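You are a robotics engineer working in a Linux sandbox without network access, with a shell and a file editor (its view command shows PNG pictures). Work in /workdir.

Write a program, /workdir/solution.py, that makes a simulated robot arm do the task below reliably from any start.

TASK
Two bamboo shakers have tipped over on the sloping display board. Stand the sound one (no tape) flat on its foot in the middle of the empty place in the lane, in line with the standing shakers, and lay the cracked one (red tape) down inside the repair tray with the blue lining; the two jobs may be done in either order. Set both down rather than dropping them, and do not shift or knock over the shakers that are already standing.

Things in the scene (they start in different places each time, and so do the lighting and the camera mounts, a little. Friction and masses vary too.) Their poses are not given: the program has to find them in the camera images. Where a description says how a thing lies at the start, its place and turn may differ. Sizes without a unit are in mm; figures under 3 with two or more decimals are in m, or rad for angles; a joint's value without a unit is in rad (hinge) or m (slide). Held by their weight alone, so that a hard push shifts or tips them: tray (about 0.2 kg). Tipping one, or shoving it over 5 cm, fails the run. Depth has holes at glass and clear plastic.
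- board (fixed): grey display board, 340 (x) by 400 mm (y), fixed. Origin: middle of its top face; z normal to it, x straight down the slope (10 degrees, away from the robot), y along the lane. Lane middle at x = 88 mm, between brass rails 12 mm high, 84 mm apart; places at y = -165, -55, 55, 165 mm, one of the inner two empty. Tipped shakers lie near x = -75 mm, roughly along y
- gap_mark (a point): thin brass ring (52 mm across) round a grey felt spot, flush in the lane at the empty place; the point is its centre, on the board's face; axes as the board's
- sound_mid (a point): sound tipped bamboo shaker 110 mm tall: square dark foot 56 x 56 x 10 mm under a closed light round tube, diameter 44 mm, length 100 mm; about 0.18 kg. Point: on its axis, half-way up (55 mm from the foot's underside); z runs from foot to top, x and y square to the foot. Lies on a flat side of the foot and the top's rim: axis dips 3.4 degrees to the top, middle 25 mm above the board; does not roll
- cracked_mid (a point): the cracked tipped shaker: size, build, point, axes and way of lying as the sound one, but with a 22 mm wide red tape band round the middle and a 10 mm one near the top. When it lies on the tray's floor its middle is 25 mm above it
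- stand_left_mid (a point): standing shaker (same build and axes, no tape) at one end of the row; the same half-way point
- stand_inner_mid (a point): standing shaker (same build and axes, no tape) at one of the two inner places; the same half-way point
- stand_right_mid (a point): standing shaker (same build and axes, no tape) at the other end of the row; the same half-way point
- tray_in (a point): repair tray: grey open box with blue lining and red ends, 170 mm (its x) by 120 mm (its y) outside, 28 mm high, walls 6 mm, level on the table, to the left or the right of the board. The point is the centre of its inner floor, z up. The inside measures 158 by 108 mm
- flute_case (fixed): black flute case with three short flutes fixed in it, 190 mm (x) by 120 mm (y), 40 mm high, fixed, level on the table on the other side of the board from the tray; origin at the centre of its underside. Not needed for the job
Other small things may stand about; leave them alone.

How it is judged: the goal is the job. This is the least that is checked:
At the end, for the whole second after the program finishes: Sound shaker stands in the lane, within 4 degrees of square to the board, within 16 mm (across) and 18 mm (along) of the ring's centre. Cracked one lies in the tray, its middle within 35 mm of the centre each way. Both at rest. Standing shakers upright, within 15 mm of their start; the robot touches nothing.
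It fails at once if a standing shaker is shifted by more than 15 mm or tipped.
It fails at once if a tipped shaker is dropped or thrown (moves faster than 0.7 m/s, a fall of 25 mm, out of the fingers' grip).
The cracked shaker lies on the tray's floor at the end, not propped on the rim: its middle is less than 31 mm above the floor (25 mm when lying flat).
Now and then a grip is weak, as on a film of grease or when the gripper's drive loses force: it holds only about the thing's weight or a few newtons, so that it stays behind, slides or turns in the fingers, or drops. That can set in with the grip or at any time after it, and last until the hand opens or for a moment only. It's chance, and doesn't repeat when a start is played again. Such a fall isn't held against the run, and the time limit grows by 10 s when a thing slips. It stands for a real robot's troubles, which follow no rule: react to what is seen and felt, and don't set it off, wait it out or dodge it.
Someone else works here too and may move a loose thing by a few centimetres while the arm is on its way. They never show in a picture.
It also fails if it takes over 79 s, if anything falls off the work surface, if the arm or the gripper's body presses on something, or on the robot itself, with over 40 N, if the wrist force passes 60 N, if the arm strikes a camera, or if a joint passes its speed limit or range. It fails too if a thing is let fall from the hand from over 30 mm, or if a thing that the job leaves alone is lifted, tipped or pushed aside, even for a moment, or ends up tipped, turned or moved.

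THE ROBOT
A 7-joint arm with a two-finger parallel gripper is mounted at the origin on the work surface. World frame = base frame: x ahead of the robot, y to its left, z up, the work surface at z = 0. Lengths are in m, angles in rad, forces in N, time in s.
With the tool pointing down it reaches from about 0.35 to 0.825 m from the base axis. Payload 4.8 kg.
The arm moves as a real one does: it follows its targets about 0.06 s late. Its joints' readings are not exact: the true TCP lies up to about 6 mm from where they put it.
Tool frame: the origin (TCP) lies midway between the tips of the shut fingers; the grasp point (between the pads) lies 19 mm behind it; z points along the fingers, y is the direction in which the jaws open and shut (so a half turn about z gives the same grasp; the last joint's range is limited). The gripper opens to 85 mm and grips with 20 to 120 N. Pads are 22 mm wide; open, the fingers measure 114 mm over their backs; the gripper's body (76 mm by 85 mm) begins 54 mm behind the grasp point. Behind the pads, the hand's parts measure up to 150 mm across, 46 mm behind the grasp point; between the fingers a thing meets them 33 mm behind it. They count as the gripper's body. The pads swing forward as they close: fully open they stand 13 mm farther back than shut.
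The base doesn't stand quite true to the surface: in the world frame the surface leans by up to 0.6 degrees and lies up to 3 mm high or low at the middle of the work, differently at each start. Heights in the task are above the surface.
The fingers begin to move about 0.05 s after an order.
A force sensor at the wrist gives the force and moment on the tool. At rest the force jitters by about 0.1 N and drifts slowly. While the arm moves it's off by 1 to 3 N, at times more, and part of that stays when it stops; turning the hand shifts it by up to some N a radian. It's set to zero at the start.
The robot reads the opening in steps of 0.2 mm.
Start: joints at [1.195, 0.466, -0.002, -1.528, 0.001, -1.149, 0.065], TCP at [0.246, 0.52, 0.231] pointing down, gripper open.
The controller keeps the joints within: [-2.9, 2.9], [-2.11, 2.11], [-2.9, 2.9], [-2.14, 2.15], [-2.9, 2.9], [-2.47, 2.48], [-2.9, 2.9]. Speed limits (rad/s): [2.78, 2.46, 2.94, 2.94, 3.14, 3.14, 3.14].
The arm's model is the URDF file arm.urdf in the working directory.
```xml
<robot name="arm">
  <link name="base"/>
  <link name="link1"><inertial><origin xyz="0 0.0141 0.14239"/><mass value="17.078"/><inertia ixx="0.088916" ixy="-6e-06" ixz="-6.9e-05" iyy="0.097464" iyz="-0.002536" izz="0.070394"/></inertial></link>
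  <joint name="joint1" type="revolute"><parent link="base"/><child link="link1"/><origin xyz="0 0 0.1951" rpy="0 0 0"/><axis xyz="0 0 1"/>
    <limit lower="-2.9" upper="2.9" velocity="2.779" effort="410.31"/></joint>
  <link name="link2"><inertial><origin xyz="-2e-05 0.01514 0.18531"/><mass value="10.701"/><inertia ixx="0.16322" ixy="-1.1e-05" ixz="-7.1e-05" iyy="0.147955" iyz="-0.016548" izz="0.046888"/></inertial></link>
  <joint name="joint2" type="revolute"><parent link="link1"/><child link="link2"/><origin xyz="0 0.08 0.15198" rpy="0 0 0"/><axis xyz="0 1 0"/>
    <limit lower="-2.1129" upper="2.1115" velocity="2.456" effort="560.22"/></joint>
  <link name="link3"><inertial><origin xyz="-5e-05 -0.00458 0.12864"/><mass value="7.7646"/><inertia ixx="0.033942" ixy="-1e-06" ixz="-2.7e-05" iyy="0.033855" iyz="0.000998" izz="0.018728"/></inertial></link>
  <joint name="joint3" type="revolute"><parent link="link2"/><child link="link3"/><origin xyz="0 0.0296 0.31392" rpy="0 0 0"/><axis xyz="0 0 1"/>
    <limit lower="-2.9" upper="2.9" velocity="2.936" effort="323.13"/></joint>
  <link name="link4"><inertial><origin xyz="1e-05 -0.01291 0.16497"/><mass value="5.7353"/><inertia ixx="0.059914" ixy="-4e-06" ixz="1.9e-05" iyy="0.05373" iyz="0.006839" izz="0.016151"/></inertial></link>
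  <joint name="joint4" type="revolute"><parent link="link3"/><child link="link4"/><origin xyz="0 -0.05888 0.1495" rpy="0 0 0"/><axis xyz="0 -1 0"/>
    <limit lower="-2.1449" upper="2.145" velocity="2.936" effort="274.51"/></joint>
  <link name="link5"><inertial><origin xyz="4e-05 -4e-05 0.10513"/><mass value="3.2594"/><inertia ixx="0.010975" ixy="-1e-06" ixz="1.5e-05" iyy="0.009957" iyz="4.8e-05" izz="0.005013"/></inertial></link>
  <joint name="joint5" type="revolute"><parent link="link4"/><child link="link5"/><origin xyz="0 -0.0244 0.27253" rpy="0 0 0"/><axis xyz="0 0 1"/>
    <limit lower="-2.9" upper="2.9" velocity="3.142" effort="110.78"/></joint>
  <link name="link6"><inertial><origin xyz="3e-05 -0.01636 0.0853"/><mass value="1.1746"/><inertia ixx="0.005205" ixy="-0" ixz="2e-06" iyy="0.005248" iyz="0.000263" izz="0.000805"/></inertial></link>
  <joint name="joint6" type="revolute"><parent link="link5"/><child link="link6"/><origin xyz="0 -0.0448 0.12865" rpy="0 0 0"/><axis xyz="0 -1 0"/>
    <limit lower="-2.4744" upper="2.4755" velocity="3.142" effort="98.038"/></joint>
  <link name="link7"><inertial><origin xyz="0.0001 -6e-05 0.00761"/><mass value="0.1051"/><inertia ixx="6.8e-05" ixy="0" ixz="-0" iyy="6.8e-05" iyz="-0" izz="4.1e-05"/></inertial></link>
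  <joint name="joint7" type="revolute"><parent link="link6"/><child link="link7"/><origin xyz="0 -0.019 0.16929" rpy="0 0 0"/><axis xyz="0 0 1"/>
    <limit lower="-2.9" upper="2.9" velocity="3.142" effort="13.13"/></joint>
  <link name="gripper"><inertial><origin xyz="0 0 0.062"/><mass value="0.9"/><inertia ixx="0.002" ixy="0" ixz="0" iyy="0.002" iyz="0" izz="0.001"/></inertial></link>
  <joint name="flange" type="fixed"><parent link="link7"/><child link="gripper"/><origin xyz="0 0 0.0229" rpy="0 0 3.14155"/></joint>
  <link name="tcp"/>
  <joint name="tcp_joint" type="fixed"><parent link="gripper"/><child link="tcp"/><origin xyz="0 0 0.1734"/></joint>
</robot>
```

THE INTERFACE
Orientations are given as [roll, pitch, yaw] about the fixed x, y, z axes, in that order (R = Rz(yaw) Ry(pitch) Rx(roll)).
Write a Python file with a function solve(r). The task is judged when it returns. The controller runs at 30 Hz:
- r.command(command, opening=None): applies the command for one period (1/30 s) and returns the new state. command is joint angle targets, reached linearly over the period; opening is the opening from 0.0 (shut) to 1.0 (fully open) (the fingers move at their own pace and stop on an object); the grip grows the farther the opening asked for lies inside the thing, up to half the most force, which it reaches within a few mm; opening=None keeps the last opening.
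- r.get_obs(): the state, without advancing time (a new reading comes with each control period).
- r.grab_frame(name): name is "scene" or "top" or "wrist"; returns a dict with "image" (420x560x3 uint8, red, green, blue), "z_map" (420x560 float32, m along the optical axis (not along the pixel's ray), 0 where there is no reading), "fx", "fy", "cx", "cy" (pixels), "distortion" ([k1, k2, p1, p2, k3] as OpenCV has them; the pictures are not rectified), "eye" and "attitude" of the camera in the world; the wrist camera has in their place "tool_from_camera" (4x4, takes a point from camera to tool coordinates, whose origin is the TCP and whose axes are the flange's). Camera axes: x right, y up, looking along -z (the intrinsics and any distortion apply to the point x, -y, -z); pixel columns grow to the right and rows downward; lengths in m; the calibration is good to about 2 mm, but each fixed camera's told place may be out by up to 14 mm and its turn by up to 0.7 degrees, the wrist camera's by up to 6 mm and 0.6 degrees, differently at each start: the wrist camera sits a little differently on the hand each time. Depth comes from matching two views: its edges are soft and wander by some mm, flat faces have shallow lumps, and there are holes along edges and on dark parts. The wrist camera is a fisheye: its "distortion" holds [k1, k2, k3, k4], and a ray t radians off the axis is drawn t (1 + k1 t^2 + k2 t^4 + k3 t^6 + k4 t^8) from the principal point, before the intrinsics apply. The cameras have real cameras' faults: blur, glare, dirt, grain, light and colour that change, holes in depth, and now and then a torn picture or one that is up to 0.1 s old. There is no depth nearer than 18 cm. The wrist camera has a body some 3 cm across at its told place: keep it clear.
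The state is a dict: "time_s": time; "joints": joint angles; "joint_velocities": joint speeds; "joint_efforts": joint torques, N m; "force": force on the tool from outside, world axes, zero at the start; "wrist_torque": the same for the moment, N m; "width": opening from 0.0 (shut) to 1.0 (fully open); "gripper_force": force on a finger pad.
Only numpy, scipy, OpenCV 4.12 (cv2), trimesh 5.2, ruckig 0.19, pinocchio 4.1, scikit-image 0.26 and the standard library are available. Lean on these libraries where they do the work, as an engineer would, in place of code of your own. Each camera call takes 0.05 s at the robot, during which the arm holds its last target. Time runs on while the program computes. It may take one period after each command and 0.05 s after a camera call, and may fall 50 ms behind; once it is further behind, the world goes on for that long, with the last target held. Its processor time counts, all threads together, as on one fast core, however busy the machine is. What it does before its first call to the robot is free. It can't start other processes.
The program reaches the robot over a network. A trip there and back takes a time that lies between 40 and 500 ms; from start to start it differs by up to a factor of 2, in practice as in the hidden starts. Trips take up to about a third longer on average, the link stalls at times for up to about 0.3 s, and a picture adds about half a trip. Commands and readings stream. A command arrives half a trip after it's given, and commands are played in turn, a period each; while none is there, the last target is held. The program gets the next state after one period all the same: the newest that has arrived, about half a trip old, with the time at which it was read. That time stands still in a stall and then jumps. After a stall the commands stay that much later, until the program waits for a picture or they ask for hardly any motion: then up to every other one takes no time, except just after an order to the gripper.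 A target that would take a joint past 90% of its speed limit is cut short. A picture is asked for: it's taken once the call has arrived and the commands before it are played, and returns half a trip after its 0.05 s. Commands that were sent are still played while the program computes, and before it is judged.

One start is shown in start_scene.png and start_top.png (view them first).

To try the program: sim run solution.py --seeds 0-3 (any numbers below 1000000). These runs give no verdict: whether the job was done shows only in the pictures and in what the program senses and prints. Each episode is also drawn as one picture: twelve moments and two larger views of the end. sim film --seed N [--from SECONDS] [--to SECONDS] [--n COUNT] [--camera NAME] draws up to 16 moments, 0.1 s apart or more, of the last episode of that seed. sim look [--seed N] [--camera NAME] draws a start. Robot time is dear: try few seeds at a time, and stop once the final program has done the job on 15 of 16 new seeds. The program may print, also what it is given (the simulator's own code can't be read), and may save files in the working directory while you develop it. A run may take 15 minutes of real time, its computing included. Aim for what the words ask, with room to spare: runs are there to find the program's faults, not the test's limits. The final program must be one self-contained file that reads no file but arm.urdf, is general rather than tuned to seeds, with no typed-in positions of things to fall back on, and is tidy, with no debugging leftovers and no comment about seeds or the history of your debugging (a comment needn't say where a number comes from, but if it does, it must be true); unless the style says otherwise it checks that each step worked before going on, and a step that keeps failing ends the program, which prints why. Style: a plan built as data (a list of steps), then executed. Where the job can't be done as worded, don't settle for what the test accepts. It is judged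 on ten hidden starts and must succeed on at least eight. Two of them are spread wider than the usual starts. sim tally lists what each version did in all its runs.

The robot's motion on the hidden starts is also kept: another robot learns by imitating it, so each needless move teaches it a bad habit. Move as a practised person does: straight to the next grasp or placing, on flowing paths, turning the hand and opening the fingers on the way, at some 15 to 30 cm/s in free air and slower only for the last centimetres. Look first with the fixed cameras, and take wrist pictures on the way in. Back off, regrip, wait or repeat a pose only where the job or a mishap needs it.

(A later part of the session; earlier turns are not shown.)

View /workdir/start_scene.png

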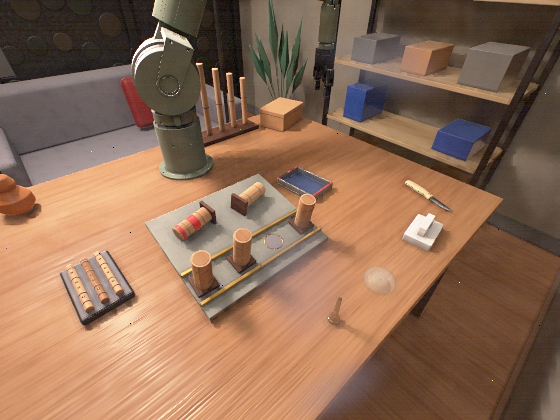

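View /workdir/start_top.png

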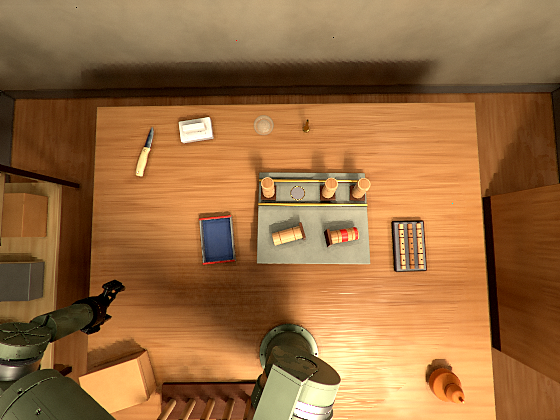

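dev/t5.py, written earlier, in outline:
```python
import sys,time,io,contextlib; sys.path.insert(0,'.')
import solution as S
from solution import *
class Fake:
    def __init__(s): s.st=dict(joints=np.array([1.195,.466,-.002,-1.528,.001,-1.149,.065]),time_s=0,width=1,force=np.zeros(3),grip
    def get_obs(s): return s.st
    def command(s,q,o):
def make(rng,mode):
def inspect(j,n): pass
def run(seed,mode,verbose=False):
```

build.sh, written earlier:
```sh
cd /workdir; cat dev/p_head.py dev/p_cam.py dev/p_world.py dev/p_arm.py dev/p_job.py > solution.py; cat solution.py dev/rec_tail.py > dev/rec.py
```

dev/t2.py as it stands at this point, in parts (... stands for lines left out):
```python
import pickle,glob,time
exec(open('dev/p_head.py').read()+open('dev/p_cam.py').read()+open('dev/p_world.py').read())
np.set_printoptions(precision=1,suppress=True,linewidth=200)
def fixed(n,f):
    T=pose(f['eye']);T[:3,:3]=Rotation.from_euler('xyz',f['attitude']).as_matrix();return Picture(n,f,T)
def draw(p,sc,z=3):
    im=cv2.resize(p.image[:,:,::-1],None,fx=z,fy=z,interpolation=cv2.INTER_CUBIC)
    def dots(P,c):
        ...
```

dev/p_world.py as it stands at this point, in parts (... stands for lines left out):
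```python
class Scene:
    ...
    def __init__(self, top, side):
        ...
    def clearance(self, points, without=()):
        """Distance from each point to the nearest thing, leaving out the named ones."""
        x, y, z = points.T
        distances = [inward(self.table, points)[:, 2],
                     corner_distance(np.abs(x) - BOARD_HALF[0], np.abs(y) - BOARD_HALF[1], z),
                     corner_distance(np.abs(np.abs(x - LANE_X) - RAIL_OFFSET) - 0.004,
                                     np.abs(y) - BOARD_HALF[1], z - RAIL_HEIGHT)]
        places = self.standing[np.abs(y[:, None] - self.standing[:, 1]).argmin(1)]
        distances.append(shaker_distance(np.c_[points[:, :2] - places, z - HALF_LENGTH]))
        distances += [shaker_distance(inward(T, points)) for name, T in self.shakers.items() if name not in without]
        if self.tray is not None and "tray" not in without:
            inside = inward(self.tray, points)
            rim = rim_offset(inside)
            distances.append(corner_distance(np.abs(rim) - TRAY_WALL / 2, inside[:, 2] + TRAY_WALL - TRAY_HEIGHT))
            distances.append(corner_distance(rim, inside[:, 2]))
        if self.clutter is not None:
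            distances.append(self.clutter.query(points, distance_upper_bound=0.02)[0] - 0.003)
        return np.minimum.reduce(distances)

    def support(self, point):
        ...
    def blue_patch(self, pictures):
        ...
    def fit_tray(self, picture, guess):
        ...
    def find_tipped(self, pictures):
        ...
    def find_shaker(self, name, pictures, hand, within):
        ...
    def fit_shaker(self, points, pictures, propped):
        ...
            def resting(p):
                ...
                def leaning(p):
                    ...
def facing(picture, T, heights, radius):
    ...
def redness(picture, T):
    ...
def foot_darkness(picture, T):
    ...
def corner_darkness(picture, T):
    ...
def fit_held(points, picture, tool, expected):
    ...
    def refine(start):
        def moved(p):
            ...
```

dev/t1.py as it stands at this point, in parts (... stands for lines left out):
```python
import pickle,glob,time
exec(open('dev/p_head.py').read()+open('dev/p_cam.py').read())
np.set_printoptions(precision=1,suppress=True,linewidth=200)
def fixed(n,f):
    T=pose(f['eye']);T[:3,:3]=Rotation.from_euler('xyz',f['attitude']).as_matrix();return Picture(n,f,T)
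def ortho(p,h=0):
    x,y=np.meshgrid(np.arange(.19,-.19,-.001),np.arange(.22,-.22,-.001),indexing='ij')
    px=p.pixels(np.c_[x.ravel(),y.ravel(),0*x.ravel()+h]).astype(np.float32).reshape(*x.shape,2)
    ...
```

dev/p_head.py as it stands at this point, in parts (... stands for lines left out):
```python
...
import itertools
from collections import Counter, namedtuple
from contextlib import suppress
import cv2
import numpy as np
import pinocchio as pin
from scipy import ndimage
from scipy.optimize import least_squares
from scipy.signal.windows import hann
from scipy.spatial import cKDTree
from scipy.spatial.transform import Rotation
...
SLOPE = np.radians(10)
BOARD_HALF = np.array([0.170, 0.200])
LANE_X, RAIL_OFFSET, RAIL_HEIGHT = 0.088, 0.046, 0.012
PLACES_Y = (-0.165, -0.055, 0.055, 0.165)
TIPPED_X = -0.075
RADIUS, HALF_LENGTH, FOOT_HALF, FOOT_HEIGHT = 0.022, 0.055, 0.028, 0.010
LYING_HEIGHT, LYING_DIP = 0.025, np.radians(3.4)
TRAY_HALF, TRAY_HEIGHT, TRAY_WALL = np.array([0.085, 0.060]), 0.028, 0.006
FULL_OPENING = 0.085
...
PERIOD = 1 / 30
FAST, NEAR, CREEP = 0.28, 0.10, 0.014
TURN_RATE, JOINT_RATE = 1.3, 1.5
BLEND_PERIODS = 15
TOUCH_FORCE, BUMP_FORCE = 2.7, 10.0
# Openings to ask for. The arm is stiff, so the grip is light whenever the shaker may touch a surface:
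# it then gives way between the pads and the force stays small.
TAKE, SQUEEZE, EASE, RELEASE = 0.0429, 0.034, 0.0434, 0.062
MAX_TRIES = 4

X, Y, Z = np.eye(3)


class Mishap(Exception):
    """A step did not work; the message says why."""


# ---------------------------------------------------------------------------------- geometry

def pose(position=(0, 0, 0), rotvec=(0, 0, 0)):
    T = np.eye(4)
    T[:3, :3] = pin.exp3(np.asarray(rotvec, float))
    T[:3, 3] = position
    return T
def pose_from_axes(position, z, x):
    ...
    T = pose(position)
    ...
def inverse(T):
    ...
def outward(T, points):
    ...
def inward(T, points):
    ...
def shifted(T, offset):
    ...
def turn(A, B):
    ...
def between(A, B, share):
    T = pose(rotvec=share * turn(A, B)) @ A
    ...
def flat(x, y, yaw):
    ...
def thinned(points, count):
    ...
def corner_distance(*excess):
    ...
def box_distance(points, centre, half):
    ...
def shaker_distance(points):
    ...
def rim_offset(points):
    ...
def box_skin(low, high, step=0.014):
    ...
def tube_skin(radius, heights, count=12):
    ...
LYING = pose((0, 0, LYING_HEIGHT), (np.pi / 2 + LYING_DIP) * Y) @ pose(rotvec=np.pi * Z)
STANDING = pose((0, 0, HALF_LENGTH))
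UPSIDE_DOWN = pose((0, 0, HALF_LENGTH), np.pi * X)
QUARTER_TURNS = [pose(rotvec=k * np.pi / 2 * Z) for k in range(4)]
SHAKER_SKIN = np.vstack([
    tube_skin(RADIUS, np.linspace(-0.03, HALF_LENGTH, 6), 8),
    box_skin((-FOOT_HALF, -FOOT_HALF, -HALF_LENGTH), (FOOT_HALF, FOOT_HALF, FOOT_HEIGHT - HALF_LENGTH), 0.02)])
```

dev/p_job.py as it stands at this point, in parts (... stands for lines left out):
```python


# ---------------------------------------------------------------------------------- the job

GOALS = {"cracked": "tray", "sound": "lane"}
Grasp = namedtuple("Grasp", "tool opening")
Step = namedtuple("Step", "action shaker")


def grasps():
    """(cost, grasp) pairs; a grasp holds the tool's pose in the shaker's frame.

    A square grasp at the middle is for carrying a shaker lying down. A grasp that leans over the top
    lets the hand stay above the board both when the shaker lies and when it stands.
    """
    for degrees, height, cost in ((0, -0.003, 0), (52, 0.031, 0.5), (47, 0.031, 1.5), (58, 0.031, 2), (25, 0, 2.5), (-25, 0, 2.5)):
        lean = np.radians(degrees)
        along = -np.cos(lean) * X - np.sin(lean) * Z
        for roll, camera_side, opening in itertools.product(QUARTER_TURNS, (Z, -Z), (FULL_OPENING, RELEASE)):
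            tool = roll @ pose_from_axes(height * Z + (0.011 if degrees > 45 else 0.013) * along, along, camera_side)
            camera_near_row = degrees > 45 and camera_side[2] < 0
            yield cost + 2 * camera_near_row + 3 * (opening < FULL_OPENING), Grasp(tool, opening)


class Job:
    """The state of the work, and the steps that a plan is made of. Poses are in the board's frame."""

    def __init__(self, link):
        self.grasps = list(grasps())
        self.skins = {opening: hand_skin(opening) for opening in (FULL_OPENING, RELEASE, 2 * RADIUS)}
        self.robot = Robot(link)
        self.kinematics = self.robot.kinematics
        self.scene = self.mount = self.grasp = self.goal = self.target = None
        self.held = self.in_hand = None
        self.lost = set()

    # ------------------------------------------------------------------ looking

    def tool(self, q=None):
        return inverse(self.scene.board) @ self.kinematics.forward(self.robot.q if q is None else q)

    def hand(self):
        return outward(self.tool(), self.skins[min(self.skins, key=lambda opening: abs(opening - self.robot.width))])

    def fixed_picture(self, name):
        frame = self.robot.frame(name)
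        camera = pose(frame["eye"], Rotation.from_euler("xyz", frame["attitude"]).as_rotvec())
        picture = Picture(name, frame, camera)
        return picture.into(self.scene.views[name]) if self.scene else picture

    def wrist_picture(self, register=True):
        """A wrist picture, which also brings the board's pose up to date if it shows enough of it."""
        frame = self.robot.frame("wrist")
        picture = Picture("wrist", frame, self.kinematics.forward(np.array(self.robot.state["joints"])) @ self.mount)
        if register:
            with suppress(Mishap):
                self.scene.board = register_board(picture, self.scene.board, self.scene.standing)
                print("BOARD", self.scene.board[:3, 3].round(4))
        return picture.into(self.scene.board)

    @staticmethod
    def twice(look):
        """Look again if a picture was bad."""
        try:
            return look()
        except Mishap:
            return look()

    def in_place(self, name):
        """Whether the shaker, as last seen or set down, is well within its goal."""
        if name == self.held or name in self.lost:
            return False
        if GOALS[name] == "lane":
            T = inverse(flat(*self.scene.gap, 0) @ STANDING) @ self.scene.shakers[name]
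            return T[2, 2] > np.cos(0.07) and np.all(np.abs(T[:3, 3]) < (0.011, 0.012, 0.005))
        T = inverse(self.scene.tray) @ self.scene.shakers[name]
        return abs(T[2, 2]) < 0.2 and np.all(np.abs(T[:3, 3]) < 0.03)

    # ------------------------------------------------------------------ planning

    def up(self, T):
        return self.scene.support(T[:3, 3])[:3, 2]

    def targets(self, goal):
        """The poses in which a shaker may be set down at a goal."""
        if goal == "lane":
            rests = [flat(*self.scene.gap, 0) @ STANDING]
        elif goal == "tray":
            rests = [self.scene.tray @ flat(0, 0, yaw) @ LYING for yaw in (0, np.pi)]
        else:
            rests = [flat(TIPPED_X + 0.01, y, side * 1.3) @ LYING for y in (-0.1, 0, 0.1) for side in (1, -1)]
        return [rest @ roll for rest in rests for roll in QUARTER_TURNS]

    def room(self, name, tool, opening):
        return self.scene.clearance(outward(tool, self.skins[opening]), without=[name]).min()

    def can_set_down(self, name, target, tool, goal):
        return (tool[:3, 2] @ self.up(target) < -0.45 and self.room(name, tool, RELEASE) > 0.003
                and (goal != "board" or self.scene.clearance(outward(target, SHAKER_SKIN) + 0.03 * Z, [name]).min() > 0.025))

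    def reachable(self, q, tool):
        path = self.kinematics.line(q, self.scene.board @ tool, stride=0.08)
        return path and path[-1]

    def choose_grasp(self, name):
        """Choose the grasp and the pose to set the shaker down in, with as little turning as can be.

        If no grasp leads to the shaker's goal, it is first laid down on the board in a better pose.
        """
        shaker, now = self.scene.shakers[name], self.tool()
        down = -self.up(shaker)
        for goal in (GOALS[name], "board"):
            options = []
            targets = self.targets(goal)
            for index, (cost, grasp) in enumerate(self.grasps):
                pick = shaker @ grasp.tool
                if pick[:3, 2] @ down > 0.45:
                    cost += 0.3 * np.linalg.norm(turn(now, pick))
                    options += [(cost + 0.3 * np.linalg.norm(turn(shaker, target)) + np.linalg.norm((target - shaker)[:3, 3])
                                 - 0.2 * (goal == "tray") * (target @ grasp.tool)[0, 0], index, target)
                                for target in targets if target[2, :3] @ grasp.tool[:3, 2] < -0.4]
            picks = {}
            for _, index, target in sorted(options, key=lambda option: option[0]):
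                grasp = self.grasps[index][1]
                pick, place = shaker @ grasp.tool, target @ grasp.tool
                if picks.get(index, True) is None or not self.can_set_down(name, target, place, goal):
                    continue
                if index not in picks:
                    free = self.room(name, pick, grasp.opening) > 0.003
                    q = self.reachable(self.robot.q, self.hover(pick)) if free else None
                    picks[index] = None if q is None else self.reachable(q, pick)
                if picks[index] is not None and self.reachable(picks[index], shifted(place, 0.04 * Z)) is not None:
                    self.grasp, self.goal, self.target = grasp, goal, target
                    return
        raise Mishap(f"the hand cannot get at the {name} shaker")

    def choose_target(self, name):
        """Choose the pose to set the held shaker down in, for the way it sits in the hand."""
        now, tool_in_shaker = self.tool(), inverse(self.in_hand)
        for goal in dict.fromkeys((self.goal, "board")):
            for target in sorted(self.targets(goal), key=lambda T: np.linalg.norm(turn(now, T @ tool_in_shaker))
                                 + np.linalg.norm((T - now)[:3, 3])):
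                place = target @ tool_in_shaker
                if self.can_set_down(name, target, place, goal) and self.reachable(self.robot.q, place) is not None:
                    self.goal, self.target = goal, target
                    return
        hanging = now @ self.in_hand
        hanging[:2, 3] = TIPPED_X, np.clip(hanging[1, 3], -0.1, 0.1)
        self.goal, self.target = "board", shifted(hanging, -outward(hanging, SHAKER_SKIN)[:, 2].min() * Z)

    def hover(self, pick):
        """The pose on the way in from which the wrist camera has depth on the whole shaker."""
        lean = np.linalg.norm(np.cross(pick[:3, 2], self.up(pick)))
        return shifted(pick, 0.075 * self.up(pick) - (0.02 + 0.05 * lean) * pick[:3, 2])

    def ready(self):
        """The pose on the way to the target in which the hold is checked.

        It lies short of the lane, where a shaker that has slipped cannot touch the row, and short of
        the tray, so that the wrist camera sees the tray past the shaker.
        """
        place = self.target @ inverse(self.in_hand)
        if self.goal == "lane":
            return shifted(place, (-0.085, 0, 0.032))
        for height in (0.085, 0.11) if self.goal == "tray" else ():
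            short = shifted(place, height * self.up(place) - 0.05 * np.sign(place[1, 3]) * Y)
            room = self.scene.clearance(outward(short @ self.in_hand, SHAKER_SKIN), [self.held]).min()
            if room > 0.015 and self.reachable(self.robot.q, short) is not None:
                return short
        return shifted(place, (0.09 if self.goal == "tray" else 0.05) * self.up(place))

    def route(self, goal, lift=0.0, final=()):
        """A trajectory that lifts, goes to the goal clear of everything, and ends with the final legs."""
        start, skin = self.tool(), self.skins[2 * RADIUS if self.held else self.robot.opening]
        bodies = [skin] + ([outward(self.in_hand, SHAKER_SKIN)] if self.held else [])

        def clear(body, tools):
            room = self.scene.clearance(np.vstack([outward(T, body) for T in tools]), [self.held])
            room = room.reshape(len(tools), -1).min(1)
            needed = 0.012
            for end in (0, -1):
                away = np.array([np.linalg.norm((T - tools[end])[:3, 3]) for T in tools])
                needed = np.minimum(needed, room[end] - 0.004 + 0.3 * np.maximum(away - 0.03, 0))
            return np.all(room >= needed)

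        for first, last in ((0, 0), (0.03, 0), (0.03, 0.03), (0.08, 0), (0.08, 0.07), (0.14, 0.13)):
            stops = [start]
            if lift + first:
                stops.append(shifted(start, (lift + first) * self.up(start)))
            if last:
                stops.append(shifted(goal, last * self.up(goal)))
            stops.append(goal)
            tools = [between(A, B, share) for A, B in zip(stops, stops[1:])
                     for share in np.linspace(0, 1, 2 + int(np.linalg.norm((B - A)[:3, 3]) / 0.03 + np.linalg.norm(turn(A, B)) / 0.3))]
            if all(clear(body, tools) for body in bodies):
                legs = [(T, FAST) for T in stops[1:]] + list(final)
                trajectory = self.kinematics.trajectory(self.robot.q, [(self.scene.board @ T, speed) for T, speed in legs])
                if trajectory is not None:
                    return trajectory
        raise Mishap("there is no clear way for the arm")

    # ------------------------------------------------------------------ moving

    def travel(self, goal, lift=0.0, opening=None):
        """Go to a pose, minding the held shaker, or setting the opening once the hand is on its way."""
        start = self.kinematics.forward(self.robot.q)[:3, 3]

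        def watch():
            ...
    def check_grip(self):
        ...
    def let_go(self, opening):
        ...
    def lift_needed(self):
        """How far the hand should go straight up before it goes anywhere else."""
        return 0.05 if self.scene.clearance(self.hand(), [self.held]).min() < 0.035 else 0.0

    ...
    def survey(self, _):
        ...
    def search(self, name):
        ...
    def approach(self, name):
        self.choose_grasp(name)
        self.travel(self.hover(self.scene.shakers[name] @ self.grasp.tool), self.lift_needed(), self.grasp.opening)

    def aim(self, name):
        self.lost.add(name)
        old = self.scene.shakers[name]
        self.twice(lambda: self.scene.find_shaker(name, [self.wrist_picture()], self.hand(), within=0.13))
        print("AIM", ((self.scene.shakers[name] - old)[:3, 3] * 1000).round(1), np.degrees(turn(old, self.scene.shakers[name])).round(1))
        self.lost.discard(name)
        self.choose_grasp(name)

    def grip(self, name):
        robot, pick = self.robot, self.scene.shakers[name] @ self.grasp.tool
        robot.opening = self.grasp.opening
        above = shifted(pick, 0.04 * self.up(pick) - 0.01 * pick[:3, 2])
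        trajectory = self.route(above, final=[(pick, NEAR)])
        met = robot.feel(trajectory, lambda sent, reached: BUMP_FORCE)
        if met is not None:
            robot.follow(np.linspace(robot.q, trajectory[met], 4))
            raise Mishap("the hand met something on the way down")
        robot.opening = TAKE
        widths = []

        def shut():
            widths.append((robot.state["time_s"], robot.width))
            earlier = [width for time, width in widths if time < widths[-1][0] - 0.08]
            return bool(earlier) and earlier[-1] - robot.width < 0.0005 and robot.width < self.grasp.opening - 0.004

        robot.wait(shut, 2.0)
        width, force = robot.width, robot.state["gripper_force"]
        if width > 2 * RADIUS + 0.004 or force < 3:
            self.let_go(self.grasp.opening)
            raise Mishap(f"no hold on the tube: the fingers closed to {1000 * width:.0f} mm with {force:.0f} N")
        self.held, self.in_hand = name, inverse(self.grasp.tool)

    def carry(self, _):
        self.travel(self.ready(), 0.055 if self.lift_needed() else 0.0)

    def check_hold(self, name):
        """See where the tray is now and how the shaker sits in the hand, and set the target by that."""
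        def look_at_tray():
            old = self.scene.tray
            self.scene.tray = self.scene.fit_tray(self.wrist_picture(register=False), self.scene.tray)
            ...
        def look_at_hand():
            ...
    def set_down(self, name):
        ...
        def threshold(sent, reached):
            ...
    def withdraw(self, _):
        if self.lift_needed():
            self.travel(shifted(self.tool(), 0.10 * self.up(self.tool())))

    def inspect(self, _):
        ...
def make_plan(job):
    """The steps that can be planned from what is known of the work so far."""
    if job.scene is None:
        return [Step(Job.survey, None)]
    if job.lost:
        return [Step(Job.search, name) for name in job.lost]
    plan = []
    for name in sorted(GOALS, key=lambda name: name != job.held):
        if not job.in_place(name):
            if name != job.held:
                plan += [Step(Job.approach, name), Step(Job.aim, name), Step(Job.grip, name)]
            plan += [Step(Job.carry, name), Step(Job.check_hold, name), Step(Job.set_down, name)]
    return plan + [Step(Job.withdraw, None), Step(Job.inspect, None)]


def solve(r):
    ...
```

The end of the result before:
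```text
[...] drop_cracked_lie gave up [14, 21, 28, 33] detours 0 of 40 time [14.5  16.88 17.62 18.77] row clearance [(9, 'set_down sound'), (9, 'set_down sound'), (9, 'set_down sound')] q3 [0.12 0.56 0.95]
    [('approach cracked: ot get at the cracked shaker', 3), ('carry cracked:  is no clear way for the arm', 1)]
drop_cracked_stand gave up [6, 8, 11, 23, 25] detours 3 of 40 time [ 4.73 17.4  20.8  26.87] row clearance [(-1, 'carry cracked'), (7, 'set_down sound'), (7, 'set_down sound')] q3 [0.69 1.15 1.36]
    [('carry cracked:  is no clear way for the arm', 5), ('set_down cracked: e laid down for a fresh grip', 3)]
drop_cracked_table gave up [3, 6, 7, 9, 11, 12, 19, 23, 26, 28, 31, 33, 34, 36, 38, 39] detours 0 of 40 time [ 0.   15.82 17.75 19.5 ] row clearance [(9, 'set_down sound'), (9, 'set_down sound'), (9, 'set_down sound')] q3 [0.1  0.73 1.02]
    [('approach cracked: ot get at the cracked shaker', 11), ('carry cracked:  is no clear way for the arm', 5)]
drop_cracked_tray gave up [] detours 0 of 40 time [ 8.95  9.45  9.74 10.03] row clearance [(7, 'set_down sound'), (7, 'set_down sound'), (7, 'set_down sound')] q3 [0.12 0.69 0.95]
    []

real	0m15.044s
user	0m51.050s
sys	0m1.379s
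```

```bash
cd /workdir; export OMP_NUM_THREADS=1; cat > dev/t6.py <<'E'
import sys; sys.path.insert(0,'dev')
from t5 import *
orig=S.Kinematics.line
for a in sys.argv[1:]:
    s,m=a.split(':'); sc=make(np.random.default_rng(int(s)),m)
    print('==',a,'board',sc.board[:3,3],'gap',sc.gap,{n:(T[:3,3],T[:3,2]) for n,T in sc.shakers.items()},'tray',(sc.board@sc.tray)[:3,3])
    buf=io.StringIO()
    with contextlib.redirect_stdout(buf): run(int(s),m,True)
    L=buf.getvalue().split('\n'); i=[k for k,l in enumerate(L) if ': ' in l][0]; print('\n'.join(L[max(i-4,0):i+3]))
E
python dev/t6.py 1:usual 82:usual 105:usual 82:wide 117:wide 4:drop_sound_lie 31:drop_sound_lie 38:drop_sound_lie 14:drop_cracked_lie 21:drop_cracked_lie 28:drop_cracked_lie 33:drop_cracked_lie 6:drop_cracked_stand 8:drop_cracked_stand 3:drop_cracked_table 6:drop_cracked_table 7:drop_cracked_table 9:drop_cracked_table
```

```text
== 1:usual board [0.54 0.12 0.05] gap [0.09 0.06] {'sound': (array([-0.08,  0.1 ,  0.03]), array([ 0.41,  0.91, -0.06])), 'cracked': (array([-0.07, -0.1 ,  0.02]), array([-0.15, -0.99, -0.06]))} tray [0.49 0.46 0.01]
aim sound 9.866666666666642 [ 0.41  0.58  0.06 -1.5   0.04 -1.26 -0.57] board [-0.08  0.09  0.11] [-0.02 -0.05 -1.  ]
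grip sound 11.133333333333304 [ 0.44  0.68  0.02 -1.61  0.06 -1.04 -0.58] board [-0.08  0.09  0.01] [-0.02 -0.05 -1.  ]
carry sound 11.933333333333302 [ 0.42  0.65  0.04 -1.53  0.04 -1.16 -0.72] board [-0.07  0.1   0.06] [-0.02 -0.06 -1.  ]
check_hold sound 11.933333333333302 [ 0.42  0.65  0.04 -1.53  0.04 -1.16 -0.72] board [-0.07  0.1   0.06] [-0.02 -0.06 -1.  ]
set_down sound: e laid down for a fresh grip
approach sound 14.766666666666625 [ 0.43  0.62  0.01 -1.45  0.05 -1.27 -0.74] board [-0.07  0.1   0.11] [-0.02 -0.06 -1.  ]
aim sound 14.766666666666625 [ 0.43  0.62  0.01 -1.45  0.05 -1.27 -0.74] board [-0.07  0.1   0.11] [-0.02 -0.06 -1.  ]
== 82:usual board [0.61 0.09 0.05] gap [0.09 0.06] {'sound': (array([-0.08,  0.11,  0.03]), array([ 0.31,  0.95, -0.06])), 'cracked': (array([-0.07, -0.09,  0.03]), array([ 0.32, -0.95, -0.06]))} tray [0.57 0.48 0.01]
aim sound 10.699999999999973 [ 0.35  0.69  0.07 -1.3   0.   -1.34 -0.74] board [-0.08  0.11  0.11] [-0.02 -0.06 -1.  ]
grip sound 11.966666666666635 [ 0.38  0.78  0.02 -1.42  0.03 -1.14 -0.76] board [-0.08  0.1   0.01] [-0.02 -0.06 -1.  ]
carry sound 12.699999999999966 [ 0.35  0.76  0.03 -1.33  0.02 -1.25 -0.83] board [-0.07  0.1   0.06] [-0.02 -0.06 -1.  ]
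check_hold sound 12.699999999999966 [ 0.35  0.76  0.03 -1.33  0.02 -1.25 -0.83] board [-0.07  0.1   0.06] [-0.02 -0.06 -1.  ]
set_down sound: e laid down for a fresh grip
approach sound 15.533333333333289 [ 0.36  0.73  0.01 -1.25  0.03 -1.36 -0.83] board [-0.07  0.1   0.11] [-0.02 -0.06 -1.  ]
aim sound 15.533333333333289 [ 0.36  0.73  0.01 -1.25  0.03 -1.36 -0.83] board [-0.07  0.1   0.11] [-0.02 -0.06 -1.  ]
== 105:usual board [0.56 0.13 0.05] gap [0.09 0.06] {'sound': (array([-0.07,  0.1 ,  0.03]), array([ 0.19,  0.98, -0.06])), 'cracked': (array([-0.07, -0.1 ,  0.03]), array([-0.27, -0.96, -0.06]))} tray [0.52 0.45 0.01]
aim sound 9.899999999999975 [ 0.4   0.62  0.08 -1.42  0.02 -1.28 -0.76] board [-0.07  0.1   0.11] [-0.01 -0.06 -1.  ]
grip sound 11.166666666666638 [ 0.44  0.72  0.03 -1.53  0.05 -1.07 -0.78] board [-0.07  0.09  0.01] [-0.01 -0.06 -1.  ]
carry sound 11.899999999999968 [ 0.44  0.7   0.01 -1.44  0.06 -1.2  -0.72] board [-0.07  0.1   0.06] [-0.02 -0.06 -1.  ]
check_hold sound 11.899999999999968 [ 0.44  0.7   0.01 -1.44  0.06 -1.2  -0.72] board [-0.07  0.1   0.06] [-0.02 -0.06 -1.  ]
set_down sound: e laid down for a fresh grip
approach sound 14.733333333333292 [ 0.44  0.66  0.01 -1.37  0.06 -1.3  -0.72] board [-0.07  0.1   0.11] [-0.02 -0.06 -1.  ]
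aim sound 14.733333333333292 [ 0.44  0.66  0.01 -1.37  0.06 -1.3  -0.72] board [-0.07  0.1   0.11] [-0.02 -0.06 -1.  ]
== 82:wide board [0.61 0.09 0.05] gap [0.09 0.06] {'sound': (array([-0.06, -0.08,  0.03]), array([ 0.02, -1.  , -0.06])), 'cracked': (array([-0.08,  0.11,  0.03]), array([-0.37, -0.93, -0.06]))} tray [0.57 0.48 0.01]
grip sound 11.366666666666637 [-0.49  0.98  0.   -1.4   0.82 -1.45  0.87] lane [-0.06 -0.11  0.02] [-0.01  0.82 -0.57]
carry sound 13.299999999999963 [ 0.51  1.1  -0.03 -0.84 -0.42 -1.73  2.16] lane [0.   0.05 0.11] [-0.   -0.62 -0.79]
check_hold sound 13.299999999999963 [ 0.51  1.1  -0.03 -0.84 -0.42 -1.73  2.16] lane [0.   0.05 0.11] [-0.   -0.62 -0.79]
set_down sound 15.96666666666662 [ 0.45  1.63 -0.01  0.14 -0.53 -2.1   1.9 ] lane [0.09 0.05 0.07] [ 0.   -0.62 -0.79]
withdraw None:  is no clear way for the arm
withdraw None:  is no clear way for the arm
withdraw None:  is no clear way for the arm
== 117:wide board [ 0.59 -0.09  0.05] gap [0.09 0.06] {'sound': (array([-0.08, -0.1 ,  0.03]), array([ 0.32, -0.95, -0.06])), 'cracked': (array([-0.08,  0.08,  0.03]), array([ 0.34, -0.94, -0.06]))} tray [ 0.53 -0.42  0.01]
grip cracked 3.899999999999996 [ 0.02  0.67  0.   -1.65  0.06 -1.02 -1.97] tray [-0.08  0.08  0.01] [-0.02  0.06 -1.  ]
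carry cracked 6.199999999999988 [-0.52  0.73 -0.07 -1.44  0.11 -0.93 -0.78] tray [-0.08 -0.27  0.04] [ 0.23  0.01 -0.97]
check_hold cracked 6.199999999999988 [-0.52  0.73 -0.07 -1.44  0.11 -0.93 -0.78] tray [-0.08 -0.27  0.04] [ 0.23  0.01 -0.97]
set_down cracked 8.366666666666648 [-0.62  0.89 -0.01 -1.39  0.07 -0.82 -0.81] tray [-0.06 -0.32 -0.05] [ 0.23  0.01 -0.97]
approach sound:  is no clear way for the arm
approach sound:  is no clear way for the arm
approach sound:  is no clear way for the arm
== 4:drop_sound_lie board [0.6  0.   0.05] gap [0.09 0.06] {'sound': (array([-0.04,  0.14,  0.03]), array([ 0.51,  0.86, -0.06])), 'cracked': (array([-0.06, -0.33, -0.03]), array([0.98, 0.15, 0.11]))} tray [ 0.6  -0.33  0.01]
approach sound 2.1666666666666687 [ 0.61  1.38  0.05 -0.38 -0.56 -2.23 -0.8 ] lane [-0.    0.2   0.13] [-0.39 -0.66 -0.64]
aim sound 2.1666666666666687 [ 0.61  1.38  0.05 -0.38 -0.56 -2.23 -0.8 ] lane [-0.    0.2   0.13] [-0.39 -0.66 -0.64]
grip sound 3.4999999999999973 [ 0.61  1.32 -0.02 -0.81 -0.43 -1.89 -0.65] lane [-0.03  0.16  0.02] [-0.39 -0.66 -0.64]
carry sound:  is no clear way for the arm
carry sound:  is no clear way for the arm
carry sound:  is no clear way for the arm
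== 31:drop_sound_lie board [ 0.6  -0.11  0.05] gap [ 0.09 -0.06] {'sound': (array([-0.07, -0.13,  0.03]), array([ 0.22, -0.97, -0.06])), 'cracked': (array([-0.05, -0.3 , -0.03]), array([ 0.97, -0.22,  0.11]))} tray [ 0.56 -0.41  0.01]
aim sound 3.3999999999999977 [-0.36  0.7   0.04 -1.3  -0.04 -1.34 -2.17] board [-0.08 -0.12  0.11] [-0.01  0.06 -1.  ]
grip sound 4.66666666666666 [-0.35  0.79  0.   -1.42 -0.03 -1.13 -2.19] board [-0.08 -0.12  0.01] [-0.01  0.06 -1.  ]
carry sound 5.433333333333324 [-0.31  0.74  0.02 -1.37 -0.03 -1.23 -2.19] board [-0.07 -0.1   0.06] [-0.02  0.06 -1.  ]
check_hold sound 5.433333333333324 [-0.31  0.74  0.02 -1.37 -0.03 -1.23 -2.19] board [-0.07 -0.1   0.06] [-0.02  0.06 -1.  ]
set_down sound: e laid down for a fresh grip
approach sound 8.266666666666648 [-0.3   0.71  0.01 -1.3  -0.02 -1.33 -2.19] board [-0.07 -0.1   0.11] [-0.02  0.06 -1.  ]
aim sound 8.266666666666648 [-0.3   0.71  0.01 -1.3  -0.02 -1.33 -2.19] board [-0.07 -0.1   0.11] [-0.02  0.06 -1.  ]
== 38:drop_sound_lie board [ 0.53 -0.07  0.05] gap [ 0.09 -0.06] {'sound': (array([-0.08,  0.01,  0.03]), array([ 0.79, -0.61, -0.06])), 'cracked': (array([-0.02,  0.3 , -0.03]), array([0.98, 0.17, 0.11]))} tray [0.48 0.23 0.01]
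approach sound 2.999999999999999 [-0.32  1.27  0.26 -0.48  0.12 -2.37  0.55] lane [-0.02 -0.03  0.13] [-0.61  0.47 -0.64]
aim sound 2.999999999999999 [-0.32  1.27  0.26 -0.48  0.12 -2.37  0.55] lane [-0.02 -0.03  0.13] [-0.61  0.47 -0.64]
grip sound 4.333333333333328 [-0.25  1.27  0.   -0.82  0.24 -2.04  0.37] lane [-0.06 -0.01  0.02] [-0.61  0.47 -0.64]
carry sound:  is no clear way for the arm
carry sound:  is no clear way for the arm
carry sound:  is no clear way for the arm
== 14:drop_cracked_lie board [ 0.58 -0.04  0.05] gap [ 0.09 -0.06] {'sound': (array([-0.08, -0.1 ,  0.03]), array([-0.22,  0.97, -0.06])), 'cracked': (array([-0.08,  0.  ,  0.03]), array([-0.13, -0.99, -0.06]))} tray [0.5  0.3  0.01]
approach cracked 2.7 [-0.03  0.56  0.01 -1.55  0.04 -1.21 -1.55] tray [-0.08  0.    0.11] [ 0.01  0.06 -1.  ]
aim cracked 2.7 [-0.03  0.56  0.01 -1.55  0.04 -1.21 -1.55] tray [-0.08  0.    0.11] [ 0.01  0.06 -1.  ]
grip cracked 3.9666666666666623 [-0.03  0.66 -0.   -1.67  0.05 -0.99 -1.57] tray [-0.08  0.01  0.01] [ 0.01  0.06 -1.  ]
carry cracked:  is no clear way for the arm
carry cracked:  is no clear way for the arm
carry cracked:  is no clear way for the arm
== 21:drop_cracked_lie board [0.58 0.03 0.05] gap [ 0.09 -0.06] {'sound': (array([-0.06,  0.1 ,  0.03]), array([-0.27, -0.96, -0.06])), 'cracked': (array([-0.02,  0.06,  0.03]), array([-0.18, -0.98, -0.06]))} tray [ 0.55 -0.36  0.01]
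approach cracked: ot get at the cracked shaker
approach cracked: ot get at the cracked shaker
approach cracked: ot get at the cracked shaker
== 28:drop_cracked_lie board [0.59 0.1  0.05] gap [0.09 0.06] {'sound': (array([-0.07, -0.1 ,  0.03]), array([ 0.15,  0.99, -0.06])), 'cracked': (array([-0.  , -0.05,  0.03]), array([-0.44, -0.9 , -0.06]))} tray [ 0.5  -0.24  0.01]
approach cracked: ot get at the cracked shaker
approach cracked: ot get at the cracked shaker
approach cracked: ot get at the cracked shaker
== 33:drop_cracked_lie board [0.53 0.02 0.05] gap [ 0.09 -0.06] {'sound': (array([-0.08,  0.1 ,  0.02]), array([ 0.23,  0.97, -0.06])), 'cracked': (array([-0.13,  0.01,  0.03]), array([ 0.91, -0.41, -0.06]))} tray [ 0.52 -0.32  0.01]
approach cracked: ot get at the cracked shaker
approach cracked: ot get at the cracked shaker
approach cracked: ot get at the cracked shaker
== 6:drop_cracked_stand board [ 0.54 -0.04  0.05] gap [0.09 0.06] {'sound': (array([-0.07,  0.08,  0.03]), array([-0.39, -0.92, -0.06])), 'cracked': (array([-0.1 ,  0.11,  0.06]), array([0., 0., 1.]))} tray [ 0.5  -0.39  0.01]
approach cracked 2.200000000000002 [ 1.34  0.37 -0.82 -2.01 -0.31 -0.7   1.26] tray [-0.13  0.12  0.19] [ 0.56 -0.25 -0.79]
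aim cracked 2.200000000000002 [ 1.34  0.37 -0.82 -2.01 -0.31 -0.7   1.26] tray [-0.13  0.12  0.19] [ 0.56 -0.25 -0.79]
grip cracked 3.5666666666666638 [ 1.29  0.82 -0.96 -2.01  0.46 -0.39  0.63] tray [-0.1   0.11  0.08] [ 0.56 -0.25 -0.79]
carry cracked:  is no clear way for the arm
carry cracked:  is no clear way for the arm
carry cracked:  is no clear way for the arm
== 8:drop_cracked_stand board [0.51 0.13 0.05] gap [0.09 0.06] {'sound': (array([-0.09, -0.09,  0.03]), array([-0.23, -0.97, -0.06])), 'cracked': (array([-0.02, -0.02,  0.06]), array([0., 0., 1.]))} tray [0.5  0.46 0.01]
approach cracked 2.333333333333335 [-0.23  0.53  0.02 -1.51  0.62 -1.43 -1.89] tray [-0.02 -0.05  0.19] [-0.02  0.62 -0.79]
aim cracked 2.333333333333335 [-0.23  0.53  0.02 -1.51  0.62 -1.43 -1.89] tray [-0.02 -0.05  0.19] [-0.02  0.62 -0.79]
grip cracked 3.6666666666666634 [-0.18  0.65  0.01 -1.66  0.69 -1.2  -2.03] tray [-0.02 -0.02  0.08] [-0.02  0.62 -0.79]
carry cracked:  is no clear way for the arm
carry cracked:  is no clear way for the arm
carry cracked:  is no clear way for the arm
== 3:drop_cracked_table board [ 0.47 -0.07  0.05] gap [0.09 0.06] {'sound': (array([-0.07, -0.08,  0.03]), array([-0.1 , -0.99, -0.06])), 'cracked': (array([ 0.  ,  0.34, -0.03]), array([ 0.22, -0.98, -0.02]))} tray [0.31 0.25 0.01]
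approach cracked: ot get at the cracked shaker
approach cracked: ot get at the cracked shaker
approach cracked: ot get at the cracked shaker
== 6:drop_cracked_table board [ 0.54 -0.04  0.05] gap [0.09 0.06] {'sound': (array([-0.07,  0.08,  0.03]), array([-0.39, -0.92, -0.06])), 'cracked': (array([-0.14, -0.31, -0.05]), array([-0.29,  0.95, -0.11]))} tray [ 0.5  -0.39  0.01]
approach cracked: ot get at the cracked shaker
approach cracked: ot get at the cracked shaker
approach cracked: ot get at the cracked shaker
== 7:drop_cracked_table board [0.55 0.1  0.05] gap [0.09 0.06] {'sound': (array([-0.07, -0.09,  0.03]), array([ 0.18,  0.98, -0.06])), 'cracked': (array([-0.04, -0.29, -0.04]), array([-0.97,  0.03, -0.23]))} tray [ 0.5  -0.28  0.01]
approach cracked: ot get at the cracked shaker
approach cracked: ot get at the cracked shaker
approach cracked: ot get at the cracked shaker
== 9:drop_cracked_table board [ 0.59 -0.06  0.05] gap [0.09 0.06] {'sound': (array([-0.09,  0.09,  0.03]), array([ 0.01,  1.  , -0.06])), 'cracked': (array([-0.  ,  0.26, -0.03]), array([ 0.07,  1.  , -0.05]))} tray [0.52 0.32 0.01]
approach cracked 2.1666666666666687 [ 0.42  0.66  0.02 -1.55 -0.08 -0.96 -1.07] tray [-0.02  0.26  0.06] [ 0.17 -0.06 -0.98]
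aim cracked 2.1666666666666687 [ 0.42  0.66  0.02 -1.55 -0.08 -0.96 -1.07] tray [-0.02  0.26  0.06] [ 0.17 -0.06 -0.98]
grip cracked 3.433333333333331 [ 0.43  0.81  0.01 -1.59 -0.08 -0.78 -1.06] tray [-0.    0.26 -0.04] [ 0.17 -0.06 -0.98]
carry cracked:  is no clear way for the arm
carry cracked:  is no clear way for the arm
carry cracked:  is no clear way for the arm
```

```bash
cd /workdir; python - <<'E'
s=open('dev/p_world.py').read()
s=s.replace("z - HALF_LENGTH]))\n","z - HALF_LENGTH]) - ROW_MARGIN)\n")
open('dev/p_world.py','w').write(s)
s=open('dev/p_head.py').read()
s=s.replace("MAX_TRIES = 4","ROW_MARGIN = 0.005\nMAX_TRIES = 4")
s=s.replace('''# ---------------------------------------------------------------------------------- geometry''','''class NoWay(Mishap):
    """No motion could be planned."""


# ---------------------------------------------------------------------------------- geometry''')
open('dev/p_head.py','w').write(s)

s=open('dev/p_job.py').read()
a=s.index('Grasp = namedtuple'); b=s.index('class Job:')
s=s[:a]+'''Grasp = namedtuple("Grasp", "key cost tool opening")
Step = namedtuple("Step", "action shaker")

# Grasps as (lean over the top in degrees, place on the axis, cost), best group first. A square grasp
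# carries a shaker lying down; a leaning one keeps the hand off the board whether it lies or stands.
PLAIN_GRASPS = ((0, -0.003, 0), (52, 0.031, 0.5))
OTHER_GRASPS = ((48, 0.031, 1), (56, 0.031, 1), (0, 0.022, 1), (0, -0.022, 1), (25, 0.005, 1.5), (-25, 0, 1.5))
GRASP_GROUPS = (dict(shapes=PLAIN_GRASPS, rolls=(0,), openings=(FULL_OPENING,)),
                dict(shapes=PLAIN_GRASPS + OTHER_GRASPS, rolls=(0,), openings=(FULL_OPENING, RELEASE)),
                dict(shapes=PLAIN_GRASPS + OTHER_GRASPS, rolls=(-15, 15), openings=(RELEASE,)))


def grasps(shapes, rolls, openings):
    """Each grasp holds the tool's pose in the shaker's frame."""
    for key in itertools.product(shapes, rolls, openings, range(4), (1, -1)):
        (degrees, height, cost), roll, opening, side, camera = key
        along = -np.cos(np.radians(degrees)) * X - np.sin(np.radians(degrees)) * Z
        depth = 0.009 if roll else 0.011 if degrees > 45 else 0.013
        tool = QUARTER_TURNS[side] @ flat(0, 0, np.radians(roll)) @ pose_from_axes(height * Z + depth * along, along, camera * Z)
        camera_near_row = degrees > 45 and camera < 0
        yield Grasp(key, cost + 2 * camera_near_row + 1.5 * (opening < FULL_OPENING), tool, opening)


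'''+s[b:]
s=s.replace("self.grasps = list(grasps())","self.grasp_groups = [list(grasps(**group)) for group in GRASP_GROUPS]")
s=s.replace("        self.lost = set()\n","        self.lost, self.bad_grasps, self.order = set(), set(), list(GOALS)\n")
a=s.index('    def targets('); b=s.index('    # ------------------------------------------------------------------ moving')
s=s[:a]+'''    def rests(self, name, goal):
        """The poses in which a shaker may be set down: at its goal, or on the board for a fresh grip."""
        if goal == "lane":
            return [flat(*self.scene.gap, 0) @ STANDING]
        if goal == "tray":
            return [self.scene.tray @ flat(0, 0, yaw) @ LYING for yaw in (0, np.pi)]
        spots = [flat(TIPPED_X, y, side * yaw) @ LYING for y in (-0.1, 0, 0.1) for side in (1, -1) for yaw in (1.25, 1.9)]
        return [spot for spot in spots
                if self.scene.clearance(outward(spot, SHAKER_SKIN) + 0.03 * Z, [name]).min() > 0.02
                and self.way_to_goal(name, spot, GOALS[name], self.grasp_groups[0])]

    def room(self, name, tool, opening):
        return self.scene.clearance(outward(tool, self.skins[opening]), without=[name]).min()

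    def chain(self, q, tools):
        """The joints after going through the tool poses, or None if the arm would be at full stretch."""
        for tool in tools:
            path = self.kinematics.line(q, self.scene.board @ tool, stride=0.08)
            if path is None or path[-1][3] > -0.5:
                return None
            q = path[-1]
        return q

    def hover(self, pick):
        """The pose on the way in from which the wrist camera has depth on the whole shaker."""
        up = self.up(pick)
        lean = np.cross(up, pick[:3, 2])
        hover = pose(rotvec=0.45 * lean) @ pick
        hover[:3, 3] = pick[:3, 3] + (0.075 + 0.04 * np.linalg.norm(lean)) * up - 0.02 * hover[:3, 2]
        return hover

    def way_down(self, name, q, goal, target, tool_in_shaker):
        """The pose on the way to a target in which the hold is checked, or None if the target won't do.

        It lies short of the lane, where a shaker that has slipped cannot touch the row, and short of
        the tray, so that the wrist camera sees the tray past the shaker.
        """
        place, up = target @ tool_in_shaker, self.up(target)
        if place[:3, 2] @ up > -0.4 or self.room(name, place, RELEASE) < 0.003:
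            return None
        short = -0.05 * np.sign(target[1, 3]) * Y
        offsets = {"lane": [0.032 * Z - 0.085 * X, 0.04 * Z],
                   "tray": [0.085 * up + short, 0.11 * up + short, 0.09 * up],
                   "board": [0.05 * Z]}
        for offset in offsets[goal]:
            ready = shifted(place, offset)
            if (self.scene.clearance(outward(target, SHAKER_SKIN) + offset, [name]).min() > 0.015
                    and self.room(name, ready, 2 * RADIUS) > 0.012
                    and self.chain(q, [ready, place, shifted(place, 0.05 * up)]) is not None):
                return ready
        return None

    def way_to_goal(self, name, shaker, goal, group, rests=None):
        """The grasp, the target and the pose before it that take the least turning, or None."""
        now, up = self.tool(), self.up(shaker)
        targets = [rest @ roll for rest in (self.rests(name, goal) if rests is None else rests) for roll in QUARTER_TURNS]
        efforts = [0.3 * np.linalg.norm(turn(shaker, T)) + np.linalg.norm((T - shaker)[:3, 3]) for T in targets]
        options = []
        for grasp in group:
            pick = shaker @ grasp.tool
            if pick[:3, 2] @ up < -0.4 and (name, grasp.key) not in self.bad_grasps:
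                cost = grasp.cost + 0.3 * np.linalg.norm(turn(now, pick))
                for target, effort in zip(targets, efforts):
                    place = target @ grasp.tool
                    if place[2, 2] < -0.3:
                        camera_outward = place[0, 0] * (goal == "tray")
                        options.append((cost + effort - 0.2 * camera_outward, grasp, target))
        lifted = {}
        for _, grasp, target in sorted(options, key=lambda option: option[0]):
            if grasp.key not in lifted:
                pick = shaker @ grasp.tool
                way = [self.hover(pick), pick, shifted(pick, 0.06 * up)]
                free = all(self.room(name, T, grasp.opening) > 0.003 for T in (pick, way[0], shifted(pick, 0.03 * up)))
                lifted[grasp.key] = self.chain(self.robot.q, way) if free else None
            if lifted[grasp.key] is not None:
                ready = self.way_down(name, lifted[grasp.key], goal, target, grasp.tool)
                if ready is not None:
                    return grasp, target, ready
        return None

    def choose_grasp(self, name):
        """Choose a grasp that leads to the shaker's goal, or else to a better pose on the board."""
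        for goal in (GOALS[name], "board"):
            rests = self.rests(name, goal)
            for group in self.grasp_groups:
                way = self.way_to_goal(name, self.scene.shakers[name], goal, group, rests)
                if way:
                    self.goal, (self.grasp, self.target, self.ready) = goal, way
                    return
        self.order.sort(key=lambda other: other == name)
        raise Mishap(f"the hand cannot get at the {name} shaker")

    def choose_target(self, name):
        """Choose the pose to set the held shaker down in, for the way it sits in the hand."""
        hanging = self.tool() @ self.in_hand
        for goal in dict.fromkeys((self.goal, "board")):
            targets = [rest @ roll for rest in self.rests(name, goal) for roll in QUARTER_TURNS]
            for target in sorted(targets, key=lambda T: np.linalg.norm(turn(hanging, T)) + np.linalg.norm((T - hanging)[:3, 3])):
                ready = self.way_down(name, self.robot.q, goal, target, inverse(self.in_hand))
                if ready is not None:
                    self.goal, self.target, self.ready = goal, target, ready
                    return
        raise Mishap(f"the {name} shaker cannot be set down the way it is held")

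    def route(self, goal, lift=0.0, final=()):
        """A trajectory that lifts, goes to the goal clear of everything, and ends with the final legs."""
        start, skin = self.tool(), self.skins[2 * RADIUS if self.held else self.robot.opening]
        bodies = [skin] + ([outward(self.in_hand, SHAKER_SKIN)] if self.held else [])

        def clear(body, tools):
            """Whether the body keeps its distance, which may be small only straight above either end."""
            room = self.scene.clearance(np.vstack([outward(T, body) for T in tools]), [self.held])
            room = np.maximum(room.reshape(len(tools), -1).min(1), 0)
            needed = 0.012
            for end in (0, -1):
                aside = np.linalg.norm(np.cross((tools - tools[end])[:, :3, 3], self.up(tools[end])), axis=1)
                aside += [0.05 * np.linalg.norm(turn(T, tools[end])) for T in tools]
                needed = np.minimum(needed, 0.6 * room[end] - 0.002 + 0.2 * aside)
            return np.all(room >= needed)

        for first, last in ((0, 0), (0.03, 0), (0, 0.03), (0.04, 0.04), (0.08, 0), (0.08, 0.08), (0.14, 0.13)):
            legs = [(shifted(start, (lift + first) * self.up(start)), FAST)] if lift + first else []
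            legs += [(shifted(goal, last * self.up(goal)), FAST)] if last else []
            legs += [(goal, FAST), *final]
            trajectory = self.kinematics.trajectory(self.robot.q, [(self.scene.board @ T, speed) for T, speed in legs])
            if trajectory is not None:
                tools = np.array([self.tool(q) for q in thinned(trajectory, len(trajectory) // 3)])
                if all(clear(body, tools) for body in bodies):
                    return trajectory
        raise NoWay("there is no clear way for the arm")

'''+s[b:]
s=s.replace('''        return 0.05 if self.scene.clearance(self.hand(), [self.held]).min() < 0.035 else 0.0''','''        points = np.vstack([self.hand(), outward(self.tool() @ self.in_hand, SHAKER_SKIN)]) if self.held else self.hand()
        return 0.055 if self.scene.clearance(points, [self.held]).min() < 0.018 else 0.0''')
s=s.replace('''        self.choose_grasp(name)
        self.travel(self.hover(self.scene.shakers[name] @ self.grasp.tool), self.lift_needed(), self.grasp.opening)
''','''        self.choose_grasp(name)
        try:
            self.travel(self.hover(self.scene.shakers[name] @ self.grasp.tool), self.lift_needed(), self.grasp.opening)
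        except NoWay:
            self.bad_grasps.add((name, self.grasp.key))
            raise
''')
s=s.replace('''        trajectory = self.route(above, final=[(pick, NEAR)])
''','''        try:
            trajectory = self.route(above, final=[(pick, NEAR)])
        except NoWay:
            self.bad_grasps.add((name, self.grasp.key))
            raise
''')
s=s.replace('''    def carry(self, _):
        self.travel(self.ready(), 0.055 if self.lift_needed() else 0.0)
''','''    def carry(self, name):
        try:
            self.travel(self.ready, self.lift_needed())
        except NoWay:
            if np.linalg.norm((self.tool() @ self.in_hand - self.scene.shakers[name])[:3, 3]) < 0.002:
                self.bad_grasps.add((name, self.grasp.key))
                self.let_go(self.grasp.opening)
                self.held = None
            raise
''')
s=s.replace('''            self.travel(shifted(self.tool(), 0.10 * self.up(self.tool())))''','''            now = self.tool()
            higher = shifted(now, 0.09 * self.up(now))
            self.travel(higher if self.chain(self.robot.q, [higher]) is not None else between(now, higher, 0.55))''')
s=s.replace("self.goal = self.target = None","self.goal = self.target = self.ready = None")
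s=s.replace("sorted(GOALS, key=lambda name: name != job.held)","sorted(job.order, key=lambda name: name != job.held)")
open('dev/p_job.py','w').write(s)
E
sh dev/build.sh; export OMP_NUM_THREADS=1 OPENBLAS_NUM_THREADS=1; time python dev/t5.py usual wide drop_sound_lie drop_sound_stand drop_sound_inv drop_sound_rail drop_cracked_lie drop_cracked_stand drop_cracked_table drop_cracked_tray
```

```text
usual gave up [] detours 0 of 120 time [16.2  16.83 17.53 18.  ] row clearance [(9, 'set_down sound'), (9, 'set_down sound'), (9, 'set_down sound')] q3 [0.14 0.62 1.01]
    []
wide gave up [] detours 0 of 120 time [16.27 16.88 17.57 17.93] row clearance [(9, 'set_down sound'), (9, 'set_down sound'), (9, 'set_down sound')] q3 [0.13 0.31 0.95]
    []
drop_sound_lie gave up [] detours 5 of 40 time [ 8.76  9.37 14.29 16.97] row clearance [(9, 'grip sound'), (9, 'set_down sound'), (9, 'set_down sound')] q3 [0.5  0.93 1.27]
    [('set_down sound: e laid down for a fresh grip', 5)]
drop_sound_stand gave up [] detours 0 of 40 time [7.83 8.25 9.07 9.57] row clearance [(9, 'set_down sound'), (9, 'set_down sound'), (9, 'set_down sound')] q3 [0.08 0.62 0.93]
    []
drop_sound_inv gave up [] detours 40 of 40 time [15.   15.58 17.67 18.83] row clearance [(9, 'set_down sound'), (9, 'set_down sound'), (9, 'set_down sound')] q3 [0.19 0.72 1.36]
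    [('set_down sound: e laid down for a fresh grip', 40), ('grip sound:  is no clear way for the arm', 2)]
drop_sound_rail gave up [] detours 37 of 40 time [14.56 15.08 15.44 15.87] row clearance [(8, 'grip sound'), (8, 'grip sound'), (8, 'grip sound')] q3 [0.16 0.58 1.43]
    [('set_down sound: e laid down for a fresh grip', 37)]
drop_cracked_lie gave up [21] detours 0 of 40 time [16.07 16.72 17.25 18.07] row clearance [(9, 'set_down sound'), (9, 'set_down sound'), (9, 'set_down sound')] q3 [0.12 0.56 0.95]
    [('approach cracked: ot get at the cracked shaker', 1), ('approach sound: nnot get at the sound shaker', 1)]
drop_cracked_stand gave up [] detours 2 of 40 time [16.51 17.18 17.97 24.6 ] row clearance [(9, 'set_down sound'), (9, 'set_down sound'), (9, 'set_down sound')] q3 [0.52 0.97 1.04]
    [('approach sound:  is no clear way for the arm', 1), ('set_down cracked: e laid down for a fresh grip', 1)]
drop_cracked_table gave up [23, 31, 33, 36] detours 0 of 40 time [14.08 16.52 17.42 17.93] row clearance [(9, 'set_down sound'), (9, 'set_down sound'), (9, 'set_down sound')] q3 [0.22 0.95 1.02]
    [('approach cracked: ot get at the cracked shaker', 4)]
drop_cracked_tray gave up [] detours 0 of 40 time [8.66 9.2  9.57 9.97] row clearance [(9, 'set_down sound'), (9, 'set_down sound'), (9, 'set_down sound')] q3 [0.12 0.35 0.95]
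    []

real	0m21.731s
user	1m13.394s
sys	0m1.606s
```

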